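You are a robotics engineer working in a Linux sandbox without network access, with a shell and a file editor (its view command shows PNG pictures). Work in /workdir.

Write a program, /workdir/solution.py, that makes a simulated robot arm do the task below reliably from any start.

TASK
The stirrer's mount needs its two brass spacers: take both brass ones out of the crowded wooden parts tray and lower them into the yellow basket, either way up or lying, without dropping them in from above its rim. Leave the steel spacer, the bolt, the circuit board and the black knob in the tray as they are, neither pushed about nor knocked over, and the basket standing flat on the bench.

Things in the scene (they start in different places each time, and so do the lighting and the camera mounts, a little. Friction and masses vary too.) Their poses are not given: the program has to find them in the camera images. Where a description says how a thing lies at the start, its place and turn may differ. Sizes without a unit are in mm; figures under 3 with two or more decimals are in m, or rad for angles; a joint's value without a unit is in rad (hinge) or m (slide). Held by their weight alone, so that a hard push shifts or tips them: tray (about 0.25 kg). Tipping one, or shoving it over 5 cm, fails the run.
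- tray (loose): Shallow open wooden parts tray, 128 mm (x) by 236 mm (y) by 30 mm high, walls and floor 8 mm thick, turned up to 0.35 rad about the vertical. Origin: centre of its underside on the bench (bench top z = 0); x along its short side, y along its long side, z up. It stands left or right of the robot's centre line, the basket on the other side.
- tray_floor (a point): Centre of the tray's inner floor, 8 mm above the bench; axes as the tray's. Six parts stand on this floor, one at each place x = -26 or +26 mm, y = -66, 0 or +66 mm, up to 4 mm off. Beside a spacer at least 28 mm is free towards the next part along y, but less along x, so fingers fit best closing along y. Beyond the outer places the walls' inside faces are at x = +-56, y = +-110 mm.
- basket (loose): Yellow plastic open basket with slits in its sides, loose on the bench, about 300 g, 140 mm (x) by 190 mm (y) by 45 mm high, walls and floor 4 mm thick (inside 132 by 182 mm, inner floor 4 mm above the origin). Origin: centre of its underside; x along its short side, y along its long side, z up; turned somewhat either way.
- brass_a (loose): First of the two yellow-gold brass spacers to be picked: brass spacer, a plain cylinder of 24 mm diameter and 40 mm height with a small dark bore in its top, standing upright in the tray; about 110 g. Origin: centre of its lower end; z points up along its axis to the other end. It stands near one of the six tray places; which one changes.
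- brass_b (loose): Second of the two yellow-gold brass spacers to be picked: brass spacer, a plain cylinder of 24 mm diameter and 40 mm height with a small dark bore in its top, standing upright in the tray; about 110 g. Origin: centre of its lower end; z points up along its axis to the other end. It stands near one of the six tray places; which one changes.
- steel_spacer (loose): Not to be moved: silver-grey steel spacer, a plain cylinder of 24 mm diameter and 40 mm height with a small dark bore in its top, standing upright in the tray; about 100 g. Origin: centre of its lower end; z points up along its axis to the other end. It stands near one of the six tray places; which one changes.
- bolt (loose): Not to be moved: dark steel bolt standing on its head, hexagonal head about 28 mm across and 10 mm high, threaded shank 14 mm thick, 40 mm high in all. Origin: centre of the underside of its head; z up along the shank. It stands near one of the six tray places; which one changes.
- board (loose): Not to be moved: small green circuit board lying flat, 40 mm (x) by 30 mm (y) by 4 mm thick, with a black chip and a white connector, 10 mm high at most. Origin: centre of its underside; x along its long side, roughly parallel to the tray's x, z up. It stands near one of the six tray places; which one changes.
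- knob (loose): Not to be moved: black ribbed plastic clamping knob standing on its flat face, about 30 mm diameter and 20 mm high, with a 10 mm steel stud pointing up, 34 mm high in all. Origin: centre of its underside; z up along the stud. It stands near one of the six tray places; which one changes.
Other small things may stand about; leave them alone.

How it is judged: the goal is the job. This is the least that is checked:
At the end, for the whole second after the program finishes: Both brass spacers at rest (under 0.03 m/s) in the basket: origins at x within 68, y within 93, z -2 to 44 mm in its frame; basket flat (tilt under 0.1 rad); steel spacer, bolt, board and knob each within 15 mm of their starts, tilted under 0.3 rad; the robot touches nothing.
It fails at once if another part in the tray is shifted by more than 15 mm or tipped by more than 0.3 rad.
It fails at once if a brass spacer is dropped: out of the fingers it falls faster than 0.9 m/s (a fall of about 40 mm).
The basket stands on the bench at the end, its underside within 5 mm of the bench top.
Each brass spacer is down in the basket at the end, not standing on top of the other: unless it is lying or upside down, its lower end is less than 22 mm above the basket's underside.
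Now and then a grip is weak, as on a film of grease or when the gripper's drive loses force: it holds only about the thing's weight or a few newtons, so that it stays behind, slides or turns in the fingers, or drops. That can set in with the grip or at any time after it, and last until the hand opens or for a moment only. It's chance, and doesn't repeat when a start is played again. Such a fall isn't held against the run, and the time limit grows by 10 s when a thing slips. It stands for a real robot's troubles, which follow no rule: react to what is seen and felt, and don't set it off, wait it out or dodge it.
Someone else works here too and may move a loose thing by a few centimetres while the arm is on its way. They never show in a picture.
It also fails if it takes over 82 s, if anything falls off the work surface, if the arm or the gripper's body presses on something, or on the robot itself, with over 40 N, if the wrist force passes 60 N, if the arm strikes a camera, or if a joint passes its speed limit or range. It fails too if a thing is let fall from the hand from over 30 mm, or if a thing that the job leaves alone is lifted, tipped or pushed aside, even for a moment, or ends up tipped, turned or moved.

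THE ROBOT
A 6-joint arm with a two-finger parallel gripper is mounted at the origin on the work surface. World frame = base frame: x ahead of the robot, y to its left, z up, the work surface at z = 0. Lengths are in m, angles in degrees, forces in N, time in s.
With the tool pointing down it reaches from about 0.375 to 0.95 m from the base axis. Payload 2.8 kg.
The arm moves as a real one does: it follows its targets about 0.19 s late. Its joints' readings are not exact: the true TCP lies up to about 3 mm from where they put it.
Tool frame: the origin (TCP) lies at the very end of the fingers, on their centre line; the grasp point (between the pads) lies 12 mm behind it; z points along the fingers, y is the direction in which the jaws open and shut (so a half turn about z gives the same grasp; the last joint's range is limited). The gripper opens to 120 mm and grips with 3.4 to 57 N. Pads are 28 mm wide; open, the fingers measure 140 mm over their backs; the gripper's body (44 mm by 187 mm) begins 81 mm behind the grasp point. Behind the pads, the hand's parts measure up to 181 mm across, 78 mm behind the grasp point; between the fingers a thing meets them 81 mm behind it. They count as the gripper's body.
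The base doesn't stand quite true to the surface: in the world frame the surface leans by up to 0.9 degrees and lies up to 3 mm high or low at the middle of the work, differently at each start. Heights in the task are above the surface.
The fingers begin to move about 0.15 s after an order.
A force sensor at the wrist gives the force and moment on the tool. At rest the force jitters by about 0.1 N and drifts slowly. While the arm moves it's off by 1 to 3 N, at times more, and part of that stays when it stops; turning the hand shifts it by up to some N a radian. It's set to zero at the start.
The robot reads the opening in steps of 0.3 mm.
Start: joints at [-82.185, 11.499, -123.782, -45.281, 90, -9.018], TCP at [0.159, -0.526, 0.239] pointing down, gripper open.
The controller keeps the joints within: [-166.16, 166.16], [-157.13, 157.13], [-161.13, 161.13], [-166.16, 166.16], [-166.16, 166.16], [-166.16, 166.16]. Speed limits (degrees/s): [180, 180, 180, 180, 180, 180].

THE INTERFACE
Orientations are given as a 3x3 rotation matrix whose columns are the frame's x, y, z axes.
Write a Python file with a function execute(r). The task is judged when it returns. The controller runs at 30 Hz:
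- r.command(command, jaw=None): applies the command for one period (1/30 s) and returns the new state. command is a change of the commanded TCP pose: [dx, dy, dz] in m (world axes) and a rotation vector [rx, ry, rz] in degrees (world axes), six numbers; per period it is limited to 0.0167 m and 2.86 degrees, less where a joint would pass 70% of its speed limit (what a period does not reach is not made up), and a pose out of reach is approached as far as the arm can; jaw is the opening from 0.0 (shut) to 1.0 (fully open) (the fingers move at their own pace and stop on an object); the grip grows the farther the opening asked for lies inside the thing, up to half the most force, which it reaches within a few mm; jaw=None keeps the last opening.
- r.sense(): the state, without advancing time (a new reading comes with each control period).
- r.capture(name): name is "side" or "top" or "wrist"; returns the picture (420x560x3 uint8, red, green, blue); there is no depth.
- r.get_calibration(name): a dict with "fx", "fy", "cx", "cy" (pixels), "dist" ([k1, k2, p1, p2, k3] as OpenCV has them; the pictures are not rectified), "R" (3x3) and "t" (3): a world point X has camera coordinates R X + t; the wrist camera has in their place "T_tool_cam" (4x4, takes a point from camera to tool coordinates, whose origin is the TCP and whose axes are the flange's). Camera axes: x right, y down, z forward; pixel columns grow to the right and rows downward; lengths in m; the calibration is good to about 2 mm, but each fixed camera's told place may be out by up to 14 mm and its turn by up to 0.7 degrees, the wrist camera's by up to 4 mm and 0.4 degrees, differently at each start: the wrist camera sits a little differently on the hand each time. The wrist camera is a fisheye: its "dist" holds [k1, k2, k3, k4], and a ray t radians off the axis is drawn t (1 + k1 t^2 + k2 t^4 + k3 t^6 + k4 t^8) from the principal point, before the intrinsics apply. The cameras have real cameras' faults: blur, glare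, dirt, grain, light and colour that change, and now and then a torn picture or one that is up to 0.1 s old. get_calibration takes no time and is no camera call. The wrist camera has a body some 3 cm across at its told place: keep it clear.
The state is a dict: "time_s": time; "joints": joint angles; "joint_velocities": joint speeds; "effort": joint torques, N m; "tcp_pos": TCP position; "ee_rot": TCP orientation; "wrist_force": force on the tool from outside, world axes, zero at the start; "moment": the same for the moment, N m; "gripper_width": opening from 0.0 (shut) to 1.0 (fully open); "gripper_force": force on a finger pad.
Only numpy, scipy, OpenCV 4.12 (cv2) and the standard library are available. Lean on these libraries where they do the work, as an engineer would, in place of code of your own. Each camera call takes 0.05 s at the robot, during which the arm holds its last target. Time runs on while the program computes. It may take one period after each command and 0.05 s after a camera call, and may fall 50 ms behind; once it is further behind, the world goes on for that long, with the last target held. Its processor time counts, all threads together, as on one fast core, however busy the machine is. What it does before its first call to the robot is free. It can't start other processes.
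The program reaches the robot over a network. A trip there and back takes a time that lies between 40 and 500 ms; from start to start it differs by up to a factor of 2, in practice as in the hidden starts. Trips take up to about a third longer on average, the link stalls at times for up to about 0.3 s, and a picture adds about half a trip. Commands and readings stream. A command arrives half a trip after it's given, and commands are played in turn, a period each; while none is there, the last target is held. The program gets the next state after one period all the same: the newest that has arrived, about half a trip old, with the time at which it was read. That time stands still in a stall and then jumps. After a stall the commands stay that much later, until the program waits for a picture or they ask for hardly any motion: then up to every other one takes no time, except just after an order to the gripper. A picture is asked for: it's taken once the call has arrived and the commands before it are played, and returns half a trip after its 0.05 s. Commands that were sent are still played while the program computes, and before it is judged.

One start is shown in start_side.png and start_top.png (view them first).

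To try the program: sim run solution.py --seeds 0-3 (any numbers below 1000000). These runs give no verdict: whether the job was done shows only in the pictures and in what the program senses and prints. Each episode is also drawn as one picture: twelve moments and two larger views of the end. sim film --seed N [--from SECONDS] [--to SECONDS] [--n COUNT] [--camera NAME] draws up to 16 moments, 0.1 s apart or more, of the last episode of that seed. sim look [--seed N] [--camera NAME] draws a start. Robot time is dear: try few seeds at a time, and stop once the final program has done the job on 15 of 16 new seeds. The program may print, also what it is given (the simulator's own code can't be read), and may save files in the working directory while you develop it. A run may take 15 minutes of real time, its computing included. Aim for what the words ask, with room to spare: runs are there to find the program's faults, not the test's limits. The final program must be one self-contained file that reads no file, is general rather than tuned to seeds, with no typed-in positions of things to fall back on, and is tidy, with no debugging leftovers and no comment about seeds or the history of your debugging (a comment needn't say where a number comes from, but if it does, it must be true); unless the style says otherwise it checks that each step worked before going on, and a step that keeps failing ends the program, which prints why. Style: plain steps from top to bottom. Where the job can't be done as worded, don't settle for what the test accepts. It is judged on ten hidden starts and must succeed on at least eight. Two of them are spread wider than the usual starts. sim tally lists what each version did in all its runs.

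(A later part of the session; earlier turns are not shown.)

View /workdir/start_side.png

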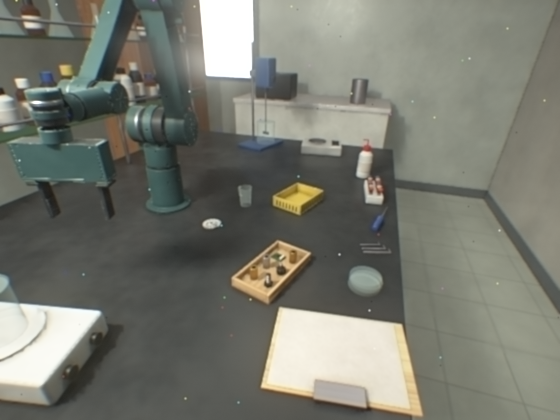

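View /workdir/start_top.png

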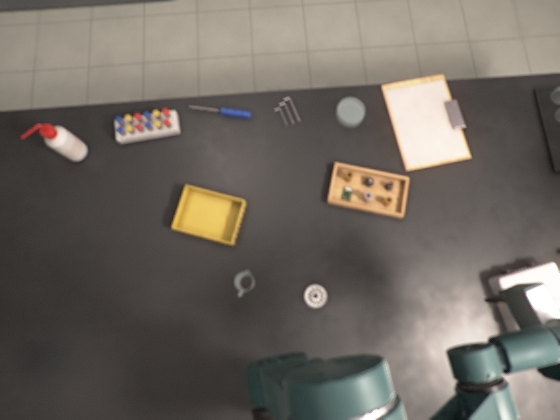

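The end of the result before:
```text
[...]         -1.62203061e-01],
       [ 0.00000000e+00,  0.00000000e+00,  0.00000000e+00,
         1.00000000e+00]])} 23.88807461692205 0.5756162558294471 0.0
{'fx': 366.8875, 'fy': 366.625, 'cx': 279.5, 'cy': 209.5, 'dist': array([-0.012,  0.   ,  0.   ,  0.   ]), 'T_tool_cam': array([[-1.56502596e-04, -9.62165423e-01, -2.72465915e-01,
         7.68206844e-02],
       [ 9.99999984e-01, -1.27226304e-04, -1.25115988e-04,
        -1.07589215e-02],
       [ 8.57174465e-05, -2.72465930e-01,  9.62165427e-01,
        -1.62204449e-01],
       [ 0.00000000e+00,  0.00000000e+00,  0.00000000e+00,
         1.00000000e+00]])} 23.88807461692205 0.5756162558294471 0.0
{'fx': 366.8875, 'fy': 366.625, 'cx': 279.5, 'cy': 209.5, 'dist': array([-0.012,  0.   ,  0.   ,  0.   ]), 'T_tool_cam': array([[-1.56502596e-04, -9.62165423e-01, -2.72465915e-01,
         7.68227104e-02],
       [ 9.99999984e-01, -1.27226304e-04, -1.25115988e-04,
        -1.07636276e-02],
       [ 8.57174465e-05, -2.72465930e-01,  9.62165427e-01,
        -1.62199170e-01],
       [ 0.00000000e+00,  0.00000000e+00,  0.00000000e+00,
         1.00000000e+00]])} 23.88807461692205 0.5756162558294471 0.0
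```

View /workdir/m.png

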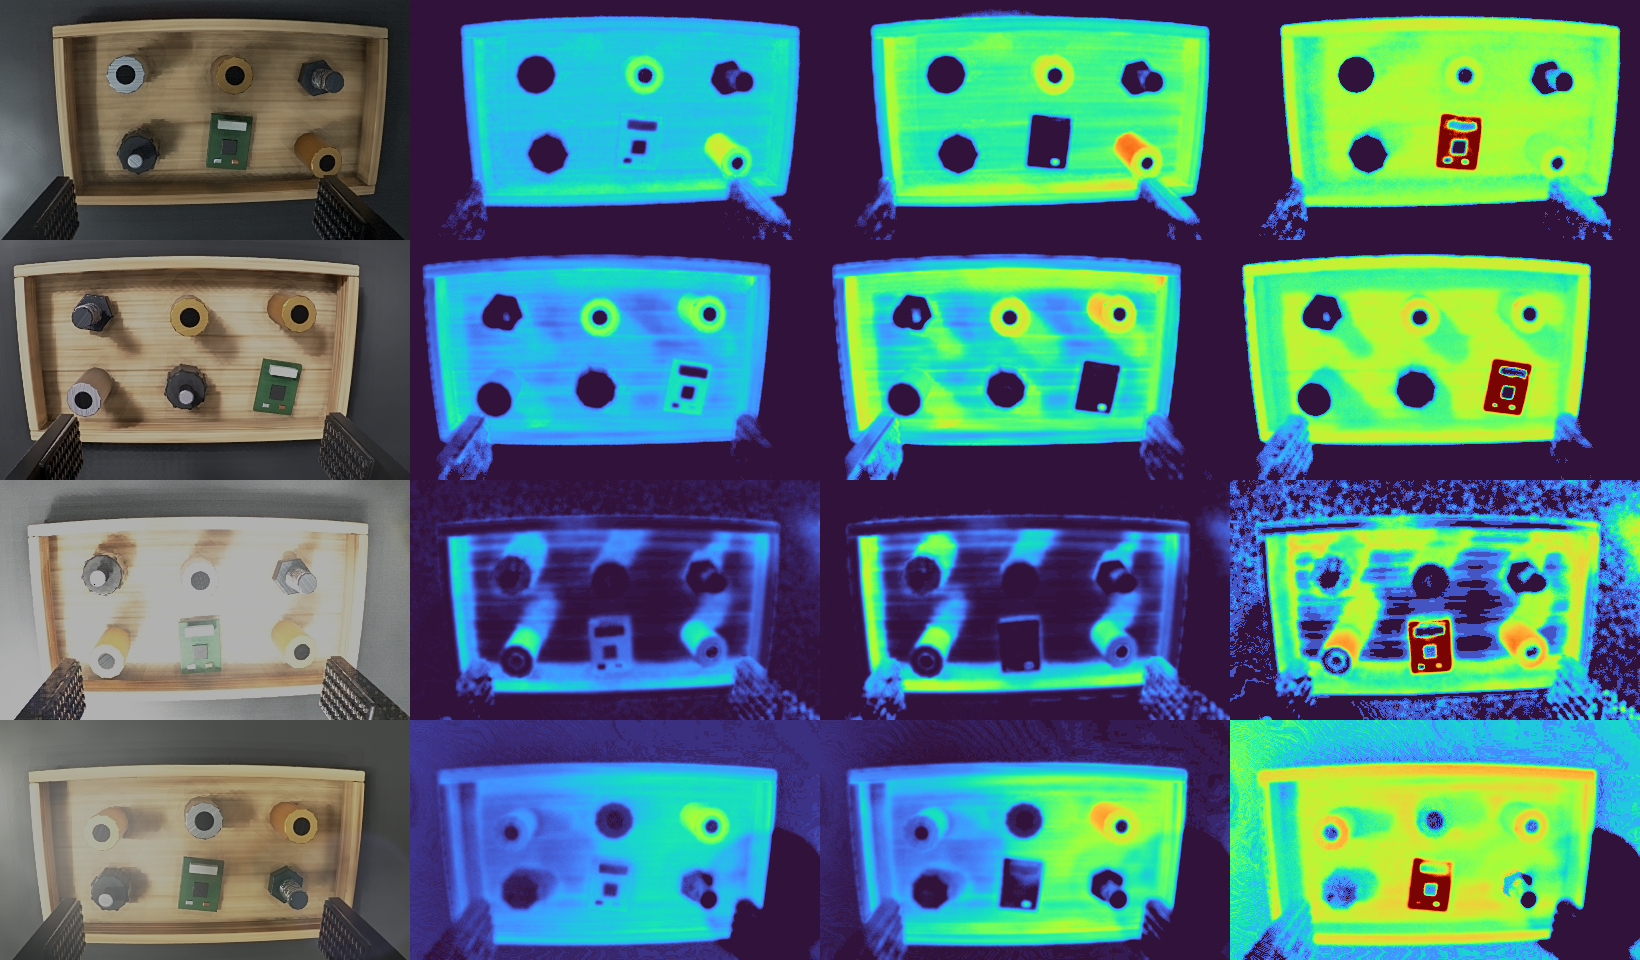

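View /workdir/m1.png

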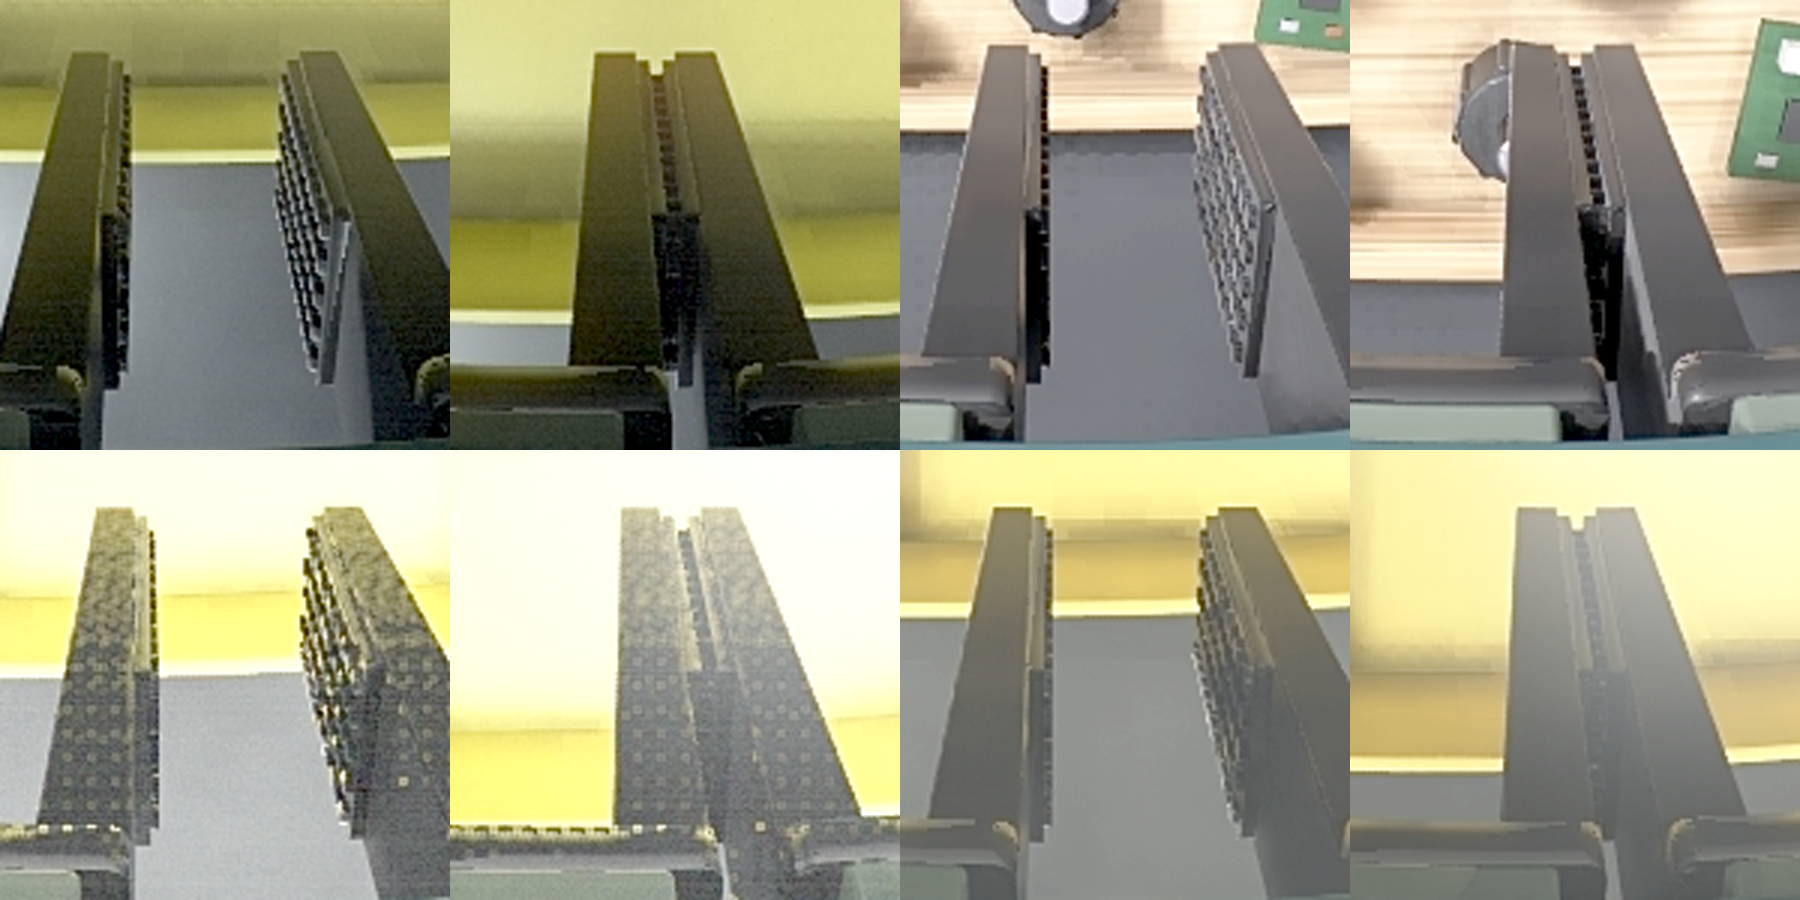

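```bash
cd /workdir; cat > t2.py <<'E'
import cv2,numpy as np,pickle,glob
np.set_printoptions(precision=2,suppress=True,linewidth=150)
fs=sorted(glob.glob('data/c_*.pkl'))
D=pickle.load(open(fs[0],'rb'))
L=D['log']
for cp,cR,s in L[:20:2]: print(round(s['time_s'],2),(s['tcp_pos']-cp)*1e3,s['wrist_force'],s['joints'])
for cp,cR,s in L:
    if 4.4<s['time_s']<7.2: print(round(s['time_s'],2),cp*1e3,(s['tcp_pos']-cp)*1e3,s['wrist_force'],round(s['gripper_width']*120,1),np.abs(s['joint_velocities']).max().round(2))
out=[]
for f in fs:
    D=pickle.load(open(f,'rb'));c=D['cal']['wrist'];T=np.linalg.inv(c['T_tool_cam'])
    K=np.array([[c['fx'],0,c['cx']],[0,c['fy'],c['cy']],[0,0,1]])
    S={s[1]:s for s in D['shots']}
    row=[]
    for t in('t100','b120'):
        X,Y=np.meshgrid(np.arange(0.025,-0.025,-.0002),np.arange(-.08,.08,.0002),indexing='ij')
        P=np.stack([X,Y,0*X],-1).reshape(-1,1,3)
        uv=cv2.fisheye.projectPoints(P,cv2.Rodrigues(T[:3,:3])[0],T[:3,3].copy(),K,c['dist'])[0].reshape(X.shape+(2,)).astype(np.float32)
        m=cv2.remap(S[t][2][...,::-1].copy(),uv,None,cv2.INTER_CUBIC)
        m=np.clip(255*(m/170.)**.6,0,255).astype(np.uint8)
        w=S[t][3]['gripper_width']*.06
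        for y in(-w-.01,-w,w,w+.01): cv2.line(m,(int((y+.08)/.0002),0),(int((y+.08)/.0002),80),(0,0,255))
        cv2.line(m,(0,55),(800,55),(255,0,0))
        row.append(m)
    out.append(np.hstack(row))
cv2.imwrite('m.png',np.vstack(out))
E
python3 t2.py
```

View /workdir/m.png

```text
0.43 [-0.11 -0.18  0.08] [-0.06  0.01 -0.12] [ -82.19   11.77 -123.8   -45.02   90.     -9.02]
0.51 [-1.18 -1.39  0.25] [0.11 0.29 0.27] [ -82.19   11.78 -123.8   -45.02   89.99   -9.02]
0.57 [-3.28 -3.82  0.67] [ 0.11 -0.03  0.3 ] [ -82.19   11.78 -123.8   -45.02   90.     -9.02]
0.64 [-6.36 -7.41  1.29] [0.05 0.06 0.13] [ -82.19   11.78 -123.8   -45.02   90.     -9.02]
0.71 [-10.37 -12.07   2.11] [-0.15 -0.04 -0.38] [ -82.19   11.78 -123.8   -45.02   89.99   -9.08]
0.78 [-14.03 -17.4    3.59] [-0.37  0.37 -2.03] [ -82.05   11.71 -123.83  -45.07   89.98   -9.34]
0.84 [-16.9  -23.21   6.85] [-0.58 -0.57  1.21] [ -81.74   11.44 -124.04  -45.42   89.99   -9.71]
0.91 [-19.72 -26.22   7.65] [-0.37  0.73 -0.71] [ -81.29   11.12 -124.59  -45.69   89.99  -10.2 ]
0.97 [-22.8  -28.84   7.84] [ 0.89 -0.48 -0.6 ] [ -80.75   10.78 -125.26  -45.96   89.99  -10.77]
1.04 [-25.64 -32.15   8.67] [-0.78 -0.6   1.93] [ -80.11   10.4  -125.96  -46.33   89.99  -11.45]
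4.47 [537.66 -85.99 158.99] [ 0.47 -1.65  4.73] [ 0.02  1.   -0.11] 120.0 0.18
4.51 [537.24 -86.21 156.18] [ 0.88 -1.41  7.54] [ 0.03  0.87 -0.03] 120.0 0.11
4.53 [536.61 -86.55 151.89] [ 1.53 -1.08 11.83] [ 0.    0.96 -0.08] 120.0 0.13
4.57 [535.81 -86.97 146.45] [ 2.31 -0.63 17.24] [0.03 0.96 0.  ] 120.0 0.12
4.6 [534.89 -87.46 140.2 ] [ 3.25 -0.15 23.43] [0.31 0.75 0.32] 120.0 0.87
4.63 [533.9  -87.99 133.45] [ 4.27  0.4  29.79] [1.01 0.98 0.78] 120.0 2.92
4.67 [532.88 -88.53 126.55] [ 5.14  1.02 35.48] [ 0.42  0.14 -0.01] 120.0 6.65
4.7 [531.89 -89.06 119.8 ] [ 6.48  1.46 40.48] [ 0.17 -0.   -0.49] 120.0 15.33
4.73 [530.97 -89.55 113.55] [ 8.64  1.53 44.75] [0.85 0.94 1.74] 120.0 23.41
4.77 [530.17 -89.97 108.11] [10.42  1.49 47.41] [ 1.46 -0.12  1.79] 120.0 25.56
4.8 [529.54 -90.31 103.82] [10.87  1.88 47.4 ] [0.41 0.3  2.11] 120.0 26.8
4.83 [529.13 -90.53 101.01] [10.4   2.51 44.68] [0.35 1.14 0.82] 120.0 29.17
4.86 [528.98 -90.61 100.  ] [ 9.74  2.86 41.23] [0.57 2.01 0.58] 120.0 30.85
4.9 [528.98 -90.61 100.  ] [ 8.43  2.86 33.64] [-0.05  1.16  0.07] 120.0 31.87
4.93 [528.98 -90.61 100.  ] [ 7.38  2.52 27.6 ] [-0.45  0.46 -0.02] 120.0 30.58
4.97 [528.98 -90.61 100.  ] [ 6.26  2.27 21.82] [-0.38 -1.    0.23] 120.0 27.14
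5.0 [528.98 -90.61 100.  ] [ 5.15  2.12 16.65] [-0.82 -0.11  0.4 ] 120.0 22.34
5.03 [528.98 -90.61 100.  ] [ 4.35  1.99 13.37] [-0.38 -0.06 -0.64] 120.0 18.68
5.07 [528.98 -90.61 100.  ] [3.51 1.81 9.4 ] [-0.81  0.49 -0.86] 120.0 14.87
5.1 [528.98 -90.61 100.  ] [3.25 1.58 7.57] [ 0.04  1.43 -0.86] 120.0 12.34
5.13 [528.98 -90.61 100.  ] [3.14 1.11 6.59] [0.61 0.99 0.03] 120.0 9.44
5.17 [528.98 -90.61 100.  ] [2.99 0.66 5.97] [0.04 0.59 0.16] 120.0 6.82
5.2 [528.98 -90.61 100.  ] [2.76 0.29 5.56] [-0.03  0.93  0.16] 120.0 4.79
5.23 [528.98 -90.61 100.  ] [ 2.51 -0.02  5.29] [ 0.33  1.51 -0.06] 120.0 3.6
5.27 [528.98 -90.61 100.  ] [ 2.3  -0.35  5.13] [ 0.25  1.04 -0.25] 120.0 2.77
5.3 [528.98 -90.61 100.  ] [ 2.03 -0.63  4.97] [0.07 0.56 0.25] 120.0 1.93
5.33 [528.98 -90.61 100.  ] [ 1.89 -0.82  4.87] [-0.25  0.69  0.47] 120.0 1.68
5.37 [528.98 -90.61 100.  ] [ 1.65 -1.07  4.75] [0.1  0.76 0.21] 120.0 1.13
5.4 [528.98 -90.61 100.  ] [ 1.47 -1.22  4.65] [-0.01  0.56 -0.06] 120.0 0.79
5.43 [528.98 -90.61 100.  ] [ 1.3  -1.34  4.53] [ 0.36  0.75 -0.08] 120.0 0.72
5.47 [528.98 -90.61 100.  ] [ 1.15 -1.47  4.43] [-0.03  0.88  0.24] 120.0 0.47
5.51 [528.98 -90.61 100.  ] [ 0.99 -1.55  4.32] [0.21 0.77 0.26] 120.0 0.42
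5.53 [528.98 -90.61 100.  ] [ 0.9  -1.6   4.25] [0.32 0.79 0.49] 120.0 0.41
5.57 [528.98 -90.61 100.  ] [ 0.8  -1.62  4.15] [0.61 1.07 0.51] 120.0 0.29
5.6 [528.98 -90.61 100.  ] [ 0.76 -1.69  4.12] [0.09 1.   0.07] 120.0 0.19
5.63 [528.98 -90.61 100.  ] [ 0.66 -1.71  4.03] [0.37 1.09 0.2 ] 120.0 0.24
5.67 [528.98 -90.61 100.  ] [ 0.61 -1.72  3.99] [0.01 0.68 0.2 ] 120.0 0.13
5.69 [528.98 -90.61 100.  ] [ 0.55 -1.74  3.92] [0.02 0.7  0.1 ] 120.0 0.12
5.89 [528.51 -89.59  99.58] [ 0.84 -2.74  4.17] [-0.07  0.87  0.04] 120.0 0.07
5.92 [527.23 -86.77  98.41] [ 2.13 -5.59  5.34] [-0.11  0.74 -0.06] 120.0 0.68
5.96 [525.27 -82.47  96.62] [ 4.12 -9.72  7.13] [0.08 0.92 0.14] 120.0 0.14
5.99 [522.78 -77.02  94.36] [  6.57 -15.17   9.36] [-0.28  0.76  0.12] 120.0 0.25
6.03 [519.92 -70.75  91.75] [  9.49 -21.49  12.04] [0.05 0.71 0.  ] 120.0 1.38
6.06 [516.84 -63.99  88.94] [ 12.48 -28.23  14.82] [0.42 0.43 0.49] 120.0 3.81
6.09 [513.68 -57.06  86.06] [ 15.35 -35.05  17.55] [0.68 0.92 0.62] 119.7 7.4
6.12 [510.6  -50.3   83.25] [ 17.61 -41.37  19.81] [ 0.63 -0.26  0.57] 115.4 10.97
6.16 [507.74 -44.03  80.64] [ 19.3  -45.55  21.33] [ 1.58 -0.5   0.1 ] 108.5 14.45
6.19 [505.25 -38.58  78.38] [ 20.02 -47.02  21.93] [0.63 1.5  0.78] 100.2 17.73
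6.22 [503.29 -34.28  76.59] [ 20.34 -47.66  22.16] [0.21 1.66 2.29] 93.5 19.92
6.26 [502.01 -31.46  75.42] [ 18.42 -43.71  20.26] [0.81 1.4  1.74] 82.0 22.63
6.29 [501.54 -30.44  75.  ] [ 16.19 -38.88  18.11] [ 1.32 -0.11 -0.07] 72.8 24.2
6.33 [501.54 -30.44  75.  ] [ 13.43 -32.82  15.5 ] [-0.89  0.39 -1.31] 63.3 24.32
6.36 [501.54 -30.44  75.  ] [ 10.69 -26.87  12.92] [-0.39  1.95 -0.71] 54.1 22.94
6.39 [501.54 -30.44  75.  ] [  8.03 -21.34  10.47] [-0.46  2.47 -0.46] 48.6 20.41
6.42 [501.54 -30.44  75.  ] [  5.62 -16.45   8.29] [1.18 2.7  0.42] 45.8 16.88
6.46 [501.54 -30.44  75.  ] [  3.69 -12.57   6.58] [-0.31  1.59 -1.14] 44.6 13.41
6.49 [501.54 -30.44  75.  ] [ 2.32 -9.69  5.36] [-0.18  0.92 -1.27] 43.7 10.48
6.53 [501.54 -30.44  75.  ] [ 1.68 -7.6   4.74] [ 0.16  0.89 -0.17] 43.5 8.12
6.56 [501.54 -30.44  75.  ] [ 1.4  -6.11  4.47] [-0.11  1.58  0.2 ] 43.5 6.12
6.59 [501.54 -30.44  75.  ] [ 1.35 -5.06  4.41] [-0.07  1.05 -0.13] 43.2 4.23
6.62 [501.54 -30.44  75.  ] [ 1.27 -4.3   4.32] [ 0.45  1.12 -0.1 ] 43.2 2.93
6.66 [501.54 -30.44  75.  ] [ 1.2  -3.74  4.3 ] [-0.04  0.56 -0.03] 43.2 1.78
6.69 [501.54 -30.44  75.  ] [ 1.12 -3.33  4.24] [-0.19  0.5   0.68] 43.2 1.29
6.72 [501.54 -30.44  75.  ] [ 1.04 -2.98  4.21] [-0.04  0.36  0.53] 43.2 1.0
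6.76 [501.54 -30.44  75.  ] [ 0.94 -2.7   4.15] [0.2  0.83 0.35] 43.2 0.72
6.79 [501.54 -30.44  75.  ] [ 0.89 -2.47  4.12] [ 0.12  0.78 -0.13] 43.2 0.61
6.83 [501.54 -30.44  75.  ] [ 0.83 -2.28  4.09] [0.05 0.85 0.03] 43.2 0.53
6.86 [501.54 -30.44  75.  ] [ 0.77 -2.16  4.03] [0.24 1.23 0.04] 43.2 0.4
6.89 [501.54 -30.44  75.  ] [ 0.73 -2.02  4.01] [0.16 0.56 0.05] 43.2 0.37
6.92 [501.54 -30.44  75.  ] [ 0.64 -1.91  3.94] [-0.06  0.97  0.08] 43.2 0.29
6.96 [501.54 -30.44  75.  ] [ 0.63 -1.83  3.91] [-0.15  1.1   0.19] 43.2 0.36
6.99 [501.54 -30.44  75.  ] [ 0.6  -1.74  3.9 ] [0.22 0.86 0.  ] 43.2 0.24
7.03 [501.54 -30.44  75.  ] [ 0.56 -1.69  3.85] [0.06 0.84 0.23] 43.2 0.2
7.06 [501.54 -30.44  75.  ] [ 0.56 -1.63  3.85] [ 0.23  0.85 -0.  ] 43.2 0.18
7.09 [501.54 -30.44  75.  ] [ 0.5  -1.59  3.8 ] [0.27 0.79 0.11] 43.2 0.19
7.12 [501.54 -30.44  75.  ] [ 0.49 -1.52  3.79] [0.2  0.95 0.39] 43.2 0.16
```

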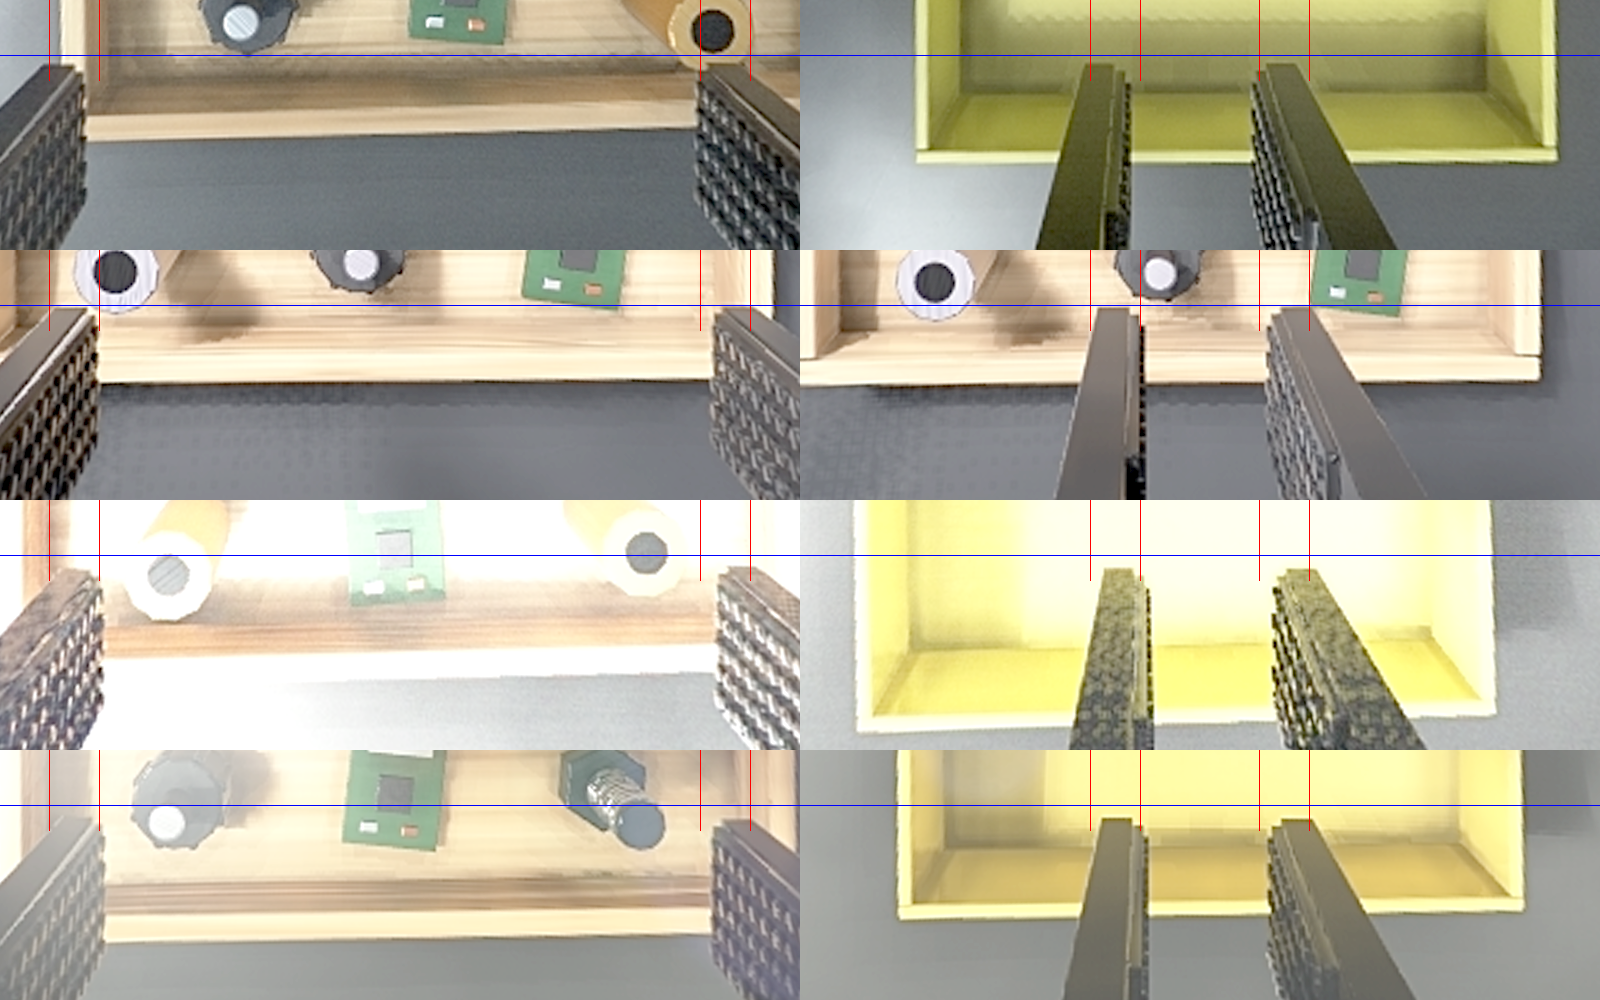

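```bash
cd /workdir; cat > vis.py <<'E'
from collections import namedtuple

import cv2
import numpy as np
from scipy.optimize import minimize
from scipy.spatial.transform import Rotation

cv2.setNumThreads(1)
MM = 0.001
Box = namedtuple("Box", "name half_x half_y height wall")
TRAY = Box("tray", 64 * MM, 118 * MM, 30 * MM, 8 * MM)
BASKET = Box("basket", 70 * MM, 95 * MM, 45 * MM, 4 * MM)
PLACES = [(x * MM, y * MM) for x in (-26, 26) for y in (-66, 0, 66)]
RADIUS, LENGTH, BORE = 12 * MM, 40 * MM, 5.7 * MM
TIP_HALF_WIDTH, FINGER = 12 * MM, 10 * MM
FULL_OPENING = 120 * MM


def to_world(pose, points):
    """Points given in the frame pose = (x, y, z, yaw); many poses give one row of points each."""
    pose, points = np.asarray(pose), np.asarray(points)
    x, y, z, yaw = np.moveaxis(pose if points.ndim == 1 else pose[..., None, :], -1, 0)
    u, v, w = np.moveaxis(points, -1, 0)
    c, s = np.cos(yaw), np.sin(yaw)
    return np.stack([x + c * u - s * v, y + s * u + c * v, z + w], -1)


def to_local(pose, points):
    return to_world([0, 0, 0, -pose[3]], np.asarray(points) - pose[:3])


def grid(*axes):
    return np.stack(np.meshgrid(*axes, indexing="ij"), -1).reshape(-1, len(axes))


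def span(reach, step):
    n = round(reach / step)
    return step * np.arange(-n, n + 1)


def circle(radius, z, count=16):
    a = np.linspace(0, 2 * np.pi, count, endpoint=False)
    return np.c_[radius * np.cos(a), radius * np.sin(a), np.full(count, z)]


def maximise(score, candidates, steps):
    """Polish the best of the candidates; a parameter whose step is zero stays as it is."""
    start = candidates[np.argmax(score(candidates))]
    free = np.diag(steps)[np.nonzero(steps)]
    simplex = np.vstack([np.zeros(len(free)), np.eye(len(free))])
    fit = minimize(lambda u: -score((start + u @ free)[None])[0], simplex[0], method="Nelder-Mead",
                   options=dict(initial_simplex=simplex, xatol=0.05, fatol=1e-3, maxfev=200))
    return start + fit.x @ free, -fit.fun


class Picture:
    """An undistorted picture with its camera pose, as colour layers sampled at world points."""

    def __init__(self, rgb, K, world_from_cam, usable):
        self.P = (K @ np.linalg.inv(world_from_cam)[:3]).astype(np.float32)
        self.eye = world_from_cam[:3, 3]
        self.rgb = rgb
        smooth = cv2.GaussianBlur(rgb.astype(np.float32), (0, 0), 0.8)
        smooth[usable == 0] = np.nan
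        red, green, blue = cv2.split(np.log(smooth + 15))
        self.bright = red
        self.warm = red - blue
        self.gold = np.minimum(red, green) - blue
        self.orange = red - green

    def pixels(self, points):
        p = points.astype(np.float32) @ self.P[:, :3].T + self.P[:, 3]
        return p[..., :2] / p[..., 2:]

    def sample(self, layer, points):
        """The layer's values at a table of points; NaN where they cannot be seen."""
        return cv2.remap(layer, self.pixels(points), None, cv2.INTER_LINEAR, borderValue=np.nan)

    def contrast(self, layer, inside, outside, scale):
        """How much higher the layer is at each inner point than at its outer partner, -1 to 1."""
        return np.nan_to_num(np.tanh((self.sample(layer, inside) - self.sample(layer, outside)) / scale))


def camera_matrix(cal):
    return np.array([[cal["fx"], 0, cal["cx"]], [0, cal["fy"], cal["cy"]], [0, 0, 1]])


def top_picture(rgb, cal):
    K, cam_from_world = camera_matrix(cal), np.eye(4)
    cam_from_world[:3] = np.c_[cal["R"], cal["t"]]
    return Picture(cv2.undistort(rgb, K, cal["dist"]), K, np.linalg.inv(cam_from_world), np.ones(rgb.shape[:2]))


class WristCamera:
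    def __init__(self, cal):
        self.mount = np.array(cal["T_tool_cam"], float)
        self.K = np.array([[cal["fx"], 0, 360], [0, cal["fy"], 260], [0, 0, 1]])
        self.maps = cv2.fisheye.initUndistortRectifyMap(
            camera_matrix(cal), np.array(cal["dist"], float), np.eye(3), self.K, (720, 440), cv2.CV_32FC1)
        self.field = cv2.erode(cv2.remap(np.ones((420, 560), np.uint8), *self.maps, cv2.INTER_NEAREST), None, iterations=2)

    def in_tool_frame(self, rgb):
        return Picture(cv2.remap(rgb, *self.maps, cv2.INTER_LINEAR), self.K, self.mount, self.field)

    def in_world(self, rgb, state):
        """The picture placed in the world, with the hand's own parts masked out."""
        tool = np.eye(4)
        tool[:3] = np.c_[state["ee_rot"], state["tcp_pos"]]
        usable, half = self.field.copy(), state["gripper_width"] * FULL_OPENING / 2
        P = self.K @ np.linalg.inv(self.mount)[:3]
        for side in (-1, 1):
            for corners in (grid([-0.015, 0.015], [half - MM, half + 0.012], [0.001, -0.09]),
                            grid([-0.022, 0.022], [half - MM, half + 0.06], [-0.07, -0.09])):
                p = np.c_[corners * [1, side, 1], np.ones(8)] @ P.T
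                cv2.fillConvexPoly(usable, cv2.convexHull(np.int32(p[:, :2] / p[:, 2:])), 0)
        return Picture(cv2.remap(rgb, *self.maps, cv2.INTER_LINEAR), self.K, tool @ self.mount, usable)


def find_containers(pic):
    """Rough poses of tray and basket: the two warm-coloured slabs, of which the basket is the yellower."""
    step, centre = 4 * MM, np.array([0.62, 0, 0.035, 0])
    cells = grid(span(0.6, step), span(0.6, step), [0])
    side = round(np.sqrt(len(cells)))
    found = []
    for yaw in span(0.8, 0.1):
        points = to_world(centre + [0, 0, 0, yaw], cells).reshape(side, side, 3)
        warm = np.nan_to_num(pic.sample(np.clip(pic.warm - np.median(pic.warm), 0, 0.4), points))
        score = cv2.blur(warm, (51, 33)) - 1.2 * cv2.blur(warm, (61, 43))*0.7
        peaks = (score == cv2.dilate(score, np.ones((15, 15)))) & (score > 0.02)
        found += [(s, np.array([p[0], p[1], 0, yaw])) for s, p in zip(score[peaks], points[peaks])]
    found.sort(key=lambda f: -f[0])
    others = [f for f in found if np.linalg.norm(f[1][:2] - found[0][1][:2]) > 0.15]
    if not others:
        return None
    patch = grid(span(0.05, 0.005), span(0.08, 0.005), [0.03])
    def orangeness(pose):
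        points = to_world(pose, patch)[None]
        return np.nanmean(pic.sample(pic.orange, points)) / np.nanmean(pic.sample(pic.warm, points))
    print([round(f[0],3) for f in (found[0],others[0])],[round(orangeness(f[1]),2) for f in (found[0],others[0])], [round(f[0],3) for f in others if np.linalg.norm(f[1][:2] - others[0][1][:2]) > 0.15][:1])
    basket, tray = sorted([found[0][1], others[0][1]], key=orangeness)
    return tray, basket


def rim(box, grow):
    """Points along the four sides of a box's rim, `grow` outside its outer edge."""
    t = np.linspace(-0.9, 0.9, 10)
    x, y = box.half_x + grow, box.half_y + grow
    return np.vstack([grid([-x, x], t * box.half_y, [box.height]),
                      grid([-y, y], t * box.half_x, [box.height])[:, [1, 0, 2]]])


def fit_box(pic, box, guess):
    """Pose of a box from the outline of its rim, and the share of that outline that was seen."""
    layer = pic.gold + 0.3 * pic.bright if box is BASKET else pic.warm + pic.bright

    def score(band, scale):
        inner, outer = rim(box, -band), rim(box, band)
        return lambda p: pic.contrast(layer, to_world(p, inner), to_world(p, outer), scale).mean(1)

    shifts = grid(span(56 * MM, 4 * MM), span(56 * MM, 4 * MM), [0], span(0.3, 0.05))
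    pose, _ = maximise(score(4 * MM, 0.4), guess + shifts, [2 * MM, 2 * MM, 4 * MM, 0.02])
    shifts = grid(span(3 * MM, MM), span(3 * MM, MM), span(8 * MM, 2 * MM), span(0.02, 0.01))
    return maximise(score(MM, 0.4), pose + shifts, [MM / 2, MM / 2, MM, 0.005])


def fit_fingers(pic, opening):
    """Where the fingertips appear, relative to where the camera's mount puts them, and the fit's quality."""
    back = opening / 2 + FINGER

    def outline(grow):
        tip = grid([TIP_HALF_WIDTH + grow], back - np.linspace(1, 5, 6) * MM, [0])
        edge = grid([TIP_HALF_WIDTH], [back + grow], -np.linspace(1, 6, 6) * MM)
        one = np.vstack([tip, edge])
        return np.vstack([one, one * [1, -1, 1]])

    def score(shifts):
        return pic.contrast(pic.bright + pic.gold, shifts[:, None] + outline(0.6 * MM), shifts[:, None] + outline(-0.6 * MM), 1.0).mean(1)

    reach = span(6 * MM, 0.6 * MM)
    return maximise(score, grid(reach, reach, reach), [0.3 * MM] * 3)


def bore_score(pic, poses):
    """High where a standing spacer's dark bore lies within its bright top."""
    def edge(inner, outer):
        return pic.contrast(pic.bright, to_world(poses, circle(outer, LENGTH)), to_world(poses, circle(inner, LENGTH)), 0.5)
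    return (edge(BORE - MM, BORE + MM).mean(1) + np.sort(edge(2 * MM, 10 * MM), 1)[:, :8].mean(1)) / 2


def fit_bore(pic, guess, reach):
    return maximise(lambda p: bore_score(pic, p), guess + grid(span(reach, MM), span(reach, MM), [0], [0]), [MM / 2, MM / 2, 0, 0])


def goldness(pic, pose):
    """Mean gold tint of the top and the visible side of a standing spacer."""
    ring = circle(RADIUS, 0, 24)
    facing = ring[ring @ to_local(pose, pic.eye) > 0.5 * RADIUS * np.linalg.norm((pic.eye - pose[:3])[:2])]
    side = np.vstack([facing + [0, 0, z] for z in np.linspace(0.2, 0.8, 4) * LENGTH])
    return [np.nanmean(pic.sample(pic.gold, to_world(pose, p)[None])) for p in (circle(9 * MM, LENGTH), side)]
E
cat > t3.py <<'E'
import pickle,glob,time,warnings
warnings.simplefilter('ignore')
from vis import *
np.set_printoptions(precision=1,suppress=True,linewidth=170)
U=np.array([1e3,1e3,1e3,57.3])
for f in sorted(glob.glob('data/c_*.pkl')):
    D=pickle.load(open(f,'rb'));S={s[1]:s for s in D['shots']}
    t=time.time();T,B=find_containers(top_picture(S['top'][2],D['cal']['top']));print(f,T*U,B*U,time.time()-t)
    cam=WristCamera(D['cal']['wrist'])
    for k in('t160','t100','b120','b80'):
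        sh,q=fit_fingers(cam.in_tool_frame(S[k][2]),S[k][3]['gripper_width']*.12);print(' fing',k,sh*1e3,round(q,2))
        if k=='t160':s0=sh
    cam.mount[:3,3]-=s0
    for k in('t160','t100','h1','h2','h3','b120','b80'):
        t=time.time();pic=cam.in_world(S[k][2],S[k][3]);bx=k[0]=='b'
        p,q=fit_box(pic,BASKET if bx else TRAY,B if bx else T);print(' ',k,p*U,round(q,2),round(time.time()-t,2),end=' ')
        if not bx:
            for pl in PLACES:
                b,q=fit_bore(pic,np.r_[to_world(p,[*pl,.008]),0],.007)
                print('| %.2f'%q,*(['',to_local(p,b[:3])[:2]*1e3,np.array(goldness(pic,b))*100] if q>.25 else []),end=' ')
        print()
E
python3 t3.py
```

```text
[np.float32(0.121), np.float32(0.112)] [np.float32(0.01), np.float32(0.28)] [np.float32(0.064)]
data/c_555_-76.pkl [ 561.  -100.6    0.    28.6] [500.5 309.6   0.    5.7] 0.1428513526916504
 fing t160 [-0.4 -1.8  1.3] 0.65
 fing t100 [-0.2 -1.7  0.7] 0.48
 fing b120 [-1.8 -1.7  4.9] 0.24
 fing b80 [-2.4 -1.8  6.2] 0.28
  t160 [ 565.8 -101.5    1.1   29.2] 0.95 0.13 | 0.98  [-29.4 -64.2] [42.6 47.6] | 0.19 | 0.33  [-20.7  71.2] [ 8.7 15.7] | 0.39  [ 25.  -67.6] [15.5 -9.5] | 0.99  [28.   0.2] [43.4 28.4] | 0.99  [30.  65.8] [-9.1 21. ] 
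  t100 [ 565.6 -101.5    0.2   29.3] 0.89 0.1 | 0.53  [-28.7 -64.3] [43.5 51.6] | 0.17 | 0.32  [-19.8  71.4] [ 6.6 14.1] | 0.61  [ 23.3 -67.2] [18.6 -9.7] | 0.99  [28.3  0.1] [45.  28.5] | 0.99  [30.3 66.1] [-12.5  22.6] 
  h1 [ 566.3 -101.     1.1   29.2] 0.65 0.12 | 0.99  [-29.6 -64.2] [43.6 63.5] | 0.16 | 0.27  [-16.2  66.5] [-4.1 24. ] | 0.61  [ 24.9 -65.9] [22.8 -0.1] | 0.99  [28.2  0.3] [45.3 53.6] | 0.99  [30.1 65.9] [-13.6  19.1] 
  h2 [ 566.2 -101.7    0.3   29.3] 0.61 0.11 | 0.00 | 0.20 | 0.00 | 0.66  [ 23.3 -66.4] [17.8 -8.7] | 0.41  [27.9  1.6] [43.7 42.8] | 0.41  [30.2 67.5] [-6.9 19.8] 
  h3 [ 565.6 -102.2    0.2   29.2] 0.57 0.11 | 0.96  [-30.1 -62.9] [43.  57.6] | 0.00 | 0.00 | 0.17 | 0.40  [28.1  0.7] [42.3 37.9] | 0.80  [29.8 66.3] [-0.2 15.8] 
  b120 [495.4 289.4   2.9   6.8] 0.78 0.11 
  b80 [495.6 289.    1.7   6.9] 0.57 0.11 
[np.float32(0.124), np.float32(0.118)] [np.float32(0.35), np.float32(0.19)] [np.float32(0.056)]
data/c_592_-151.pkl [ 591.4 -181.3    0.    11.5] [601.7 138.5   0.   -5.7] 0.14847993850708008
 fing t160 [-3.   6.   0.6] 0.27
 fing t100 [1.1 1.  1.2] 0.39
 fing b120 [0.1 1.2 3.7] 0.51
 fing b80 [ 4.1 -0.6 -5.9] 0.4
  t160 [ 591.9 -141.7   -0.1   12.7] 0.93 0.11 | 0.22 | 0.63  [-27.7  -5. ] [11.9  4.3] | 0.99  [-25.6  67.5] [-4.2 17.7] | 0.99  [ 28.9 -67.6] [45.3 32.6] | 0.99  [25.8 -0.2] [45.2 24.3] | 0.25  [26.3 67. ] [ 8.4 -7.4] 
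  t100 [ 592.  -141.9   -1.2   13. ] 0.87 0.11 | 0.28  [-16.8 -64.9] [5.4 2.8] | 0.56  [-26.6  -4.7] [11.3  6. ] | 0.99  [-25.7  68.2] [-5.2 17.4] | 0.99  [ 28.3 -68. ] [46.7 36.2] | 0.99  [25.5 -0.2] [46.6 23. ] | 0.34  [27.  67.6] [ 8.5 -8.6] 
  h1 [ 592.3 -141.2   -0.6   12.6] 0.89 0.1 | 0.06 | 0.40  [-18.7  -1.6] [10.3 10.5] | 0.96  [-25.8  66.3] [-6.9 16.3] | 0.99  [ 29.1 -68.2] [45.9 57.4] | 1.00  [25.9 -0.6] [47.2 40.2] | 0.55  [29.6 56. ] [9.4 6.5] 
  h2 [ 596.1 -140.9    0.7   12.5] 0.59 0.11 | 0.00 | 0.53  [-19.3  -4.8] [ 8.5 15.4] | 0.03 | 0.99  [ 25.2 -67.4] [46.6 48.5] | 0.99  [21.8 -0.2] [47.2 41.1] | 0.59  [22.2 66.2] [12.6 -5.7] 
  h3 [ 595.8 -141.2   -0.6   13.3] 0.57 0.11 | 0.23 | 0.08 | 0.04 | 0.99  [ 23.5 -68. ] [46.9 39.6] | 0.99  [21.  -0.2] [46.3 50.9] | 0.68  [23.4 63.2] [12.6  0.4] 
  b120 [575.6 139.9   2.8  -7. ] 0.21 0.11 
  b80 [579.4 143.9  -8.4  -7.9] 0.21 0.11 
[np.float32(0.134), np.float32(0.109)] [np.float32(0.06), np.float32(0.44)] [np.float32(0.091)]
data/c_595_126.pkl [599.8 147.5   0.  -22.9] [ 566.7 -179.8    0.    17.2] 0.15870261192321777
 fing t160 [-0.7  2.1 -0.2] 0.46
 fing t100 [-3.6  5.9 -2.2] 0.18
 fing b120 [-6.   1.4 -4.6] 0.16
 fing b80 [-3.8  2.7 -9.1] 0.21
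  t160 [582.7 124.4   4.2 -21.7] 0.51 0.1 | 0.92  [-22.8 -64.1] [12.6 41.3] | 0.25 | 0.65  [-26.4  63.7] [ 1.5 41.6] | 0.45  [ 35.2 -58.9] [11.2  6.3] | 0.93  [24.6  3.2] [ 0.1 17.8] | 0.62  [35.2 59.1] [10.2 23.8] 
  t100 [580.8 119.7  -5.8 -21.8] 0.47 0.11 | 0.82  [-26.7 -62.9] [ 9.6 28.1] | 0.11 | 0.50  [-30.7  70.7] [ 0.2 33.7] | 0.35  [ 34.1 -56.6] [7.7 3.6] | 0.66  [22.9  7.5] [0.  9.2] | 0.56  [33.9 65.3] [ 8.9 20.8] 
  h1 [582.4 124.2   2.6 -21.6] 0.49 0.11 | 0.95  [-22.8 -64.3] [17.1 55.7] | 0.16 | 0.89  [-26.4  63.5] [ 2.9 47. ] | 0.39  [ 22.5 -66.2] [5.  0.8] | 0.96  [24.9  2.8] [-0. 19.] | 0.50  [30.6 75.9] [ 4.5 11.4] 
  h2 [583.5 118.2  -4.3 -21.9] 0.37 0.11 | 0.00 | 0.20 | 0.00 | 0.40  [ 17.6 -64.9] [6.  1.6] | 0.81  [17.5  7.1] [ 0.  14.6] | 0.29  [29.4 67.8] [0.  9.9] 
  h3 [583.8 119.6  -3.4 -21.5] 0.41 0.1 | 0.87  [-31.7 -61.8] [ 3.5 50.6] | 0.00 | 0.00 | 0.50  [ 35.3 -65.7] [11.6 12.3] | 0.08 | 0.44  [29.4 62.6] [-0.  10.4] 
  b120 [ 543.9 -184.8   -3.2   19.6] 0.55 0.08 
  b80 [ 546.2 -184.    -2.6   20.2] 0.36 0.07 
[np.float32(0.133), np.float32(0.124)] [np.float32(0.13), np.float32(0.35)] [np.float32(0.08)]
data/c_638_198.pkl [625.9 170.2   0.  -11.5] [ 559.2 -115.2    0.   -17.2] 0.10267233848571777
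 fing t160 [-1.6  1.4  1.8] 0.42
 fing t100 [ 1.2 -2.2 -5.5] 0.25
 fing b120 [-3.3  1.8  6. ] 0.48
 fing b80 [-3.3  1.8  5.9] 0.41
  t160 [621.6 194.3   2.6 -10.6] 0.78 0.07 | 0.62  [-26.2 -65.5] [21.6  5.3] | 0.22 | 0.23 | 0.97  [ 25.4 -63. ] [47.5 42.3] | 0.96  [28.8 -0.4] [ 3.9 24.4] | 0.93  [22.3 63.4] [28.8 28. ] 
  t100 [621.1 194.7   2.  -10.5] 0.73 0.08 | 0.59  [-25.4 -66.2] [18.2 -2.5] | 0.22 | 0.15 | 0.97  [ 25.4 -63.3] [48.7 43.3] | 0.89  [29.  -0.7] [ 2.3 19.1] | 0.58  [22.7 63.5] [10.9 14.2] 
  h1 [621.3 195.1   1.9 -10.8] 0.74 0.08 | 0.51  [-22.8 -66.1] [22.2  5.6] | 0.10 | 0.33  [-20.   74.4] [16.2 21.9] | 0.97  [ 25.8 -63.6] [48.6 54.6] | 0.97  [29. -1.] [ 2.5 26. ] | 0.98  [22.2 63. ] [49.6 36.4] 
  h2 [621.2 194.5   1.7 -10.4] 0.52 0.08 | 0.00 | 0.20 | 0.00 | 0.71  [ 25.7 -63.6] [46.7 49.4] | 0.92  [28.6 -0.9] [ 2.6 25.4] | 0.97  [22.2 63.3] [39.3 49.9] 
  h3 [621.  194.7   1.9 -10.7] 0.48 0.08 | 0.70  [-25.2 -66.5] [24.8  4.7] | 0.00 | 0.00 | 0.98  [ 25.6 -63.5] [48.1 45.9] | 0.98  [28.7 -0.8] [ 1.7 26.3] | 0.94  [22.1 63.3] [23.1 54.9] 
  b120 [ 577.  -130.4    1.   -18.7] 0.72 0.08 
  b80 [ 576.8 -130.3   -0.7  -18.8] 0.53 0.11
```

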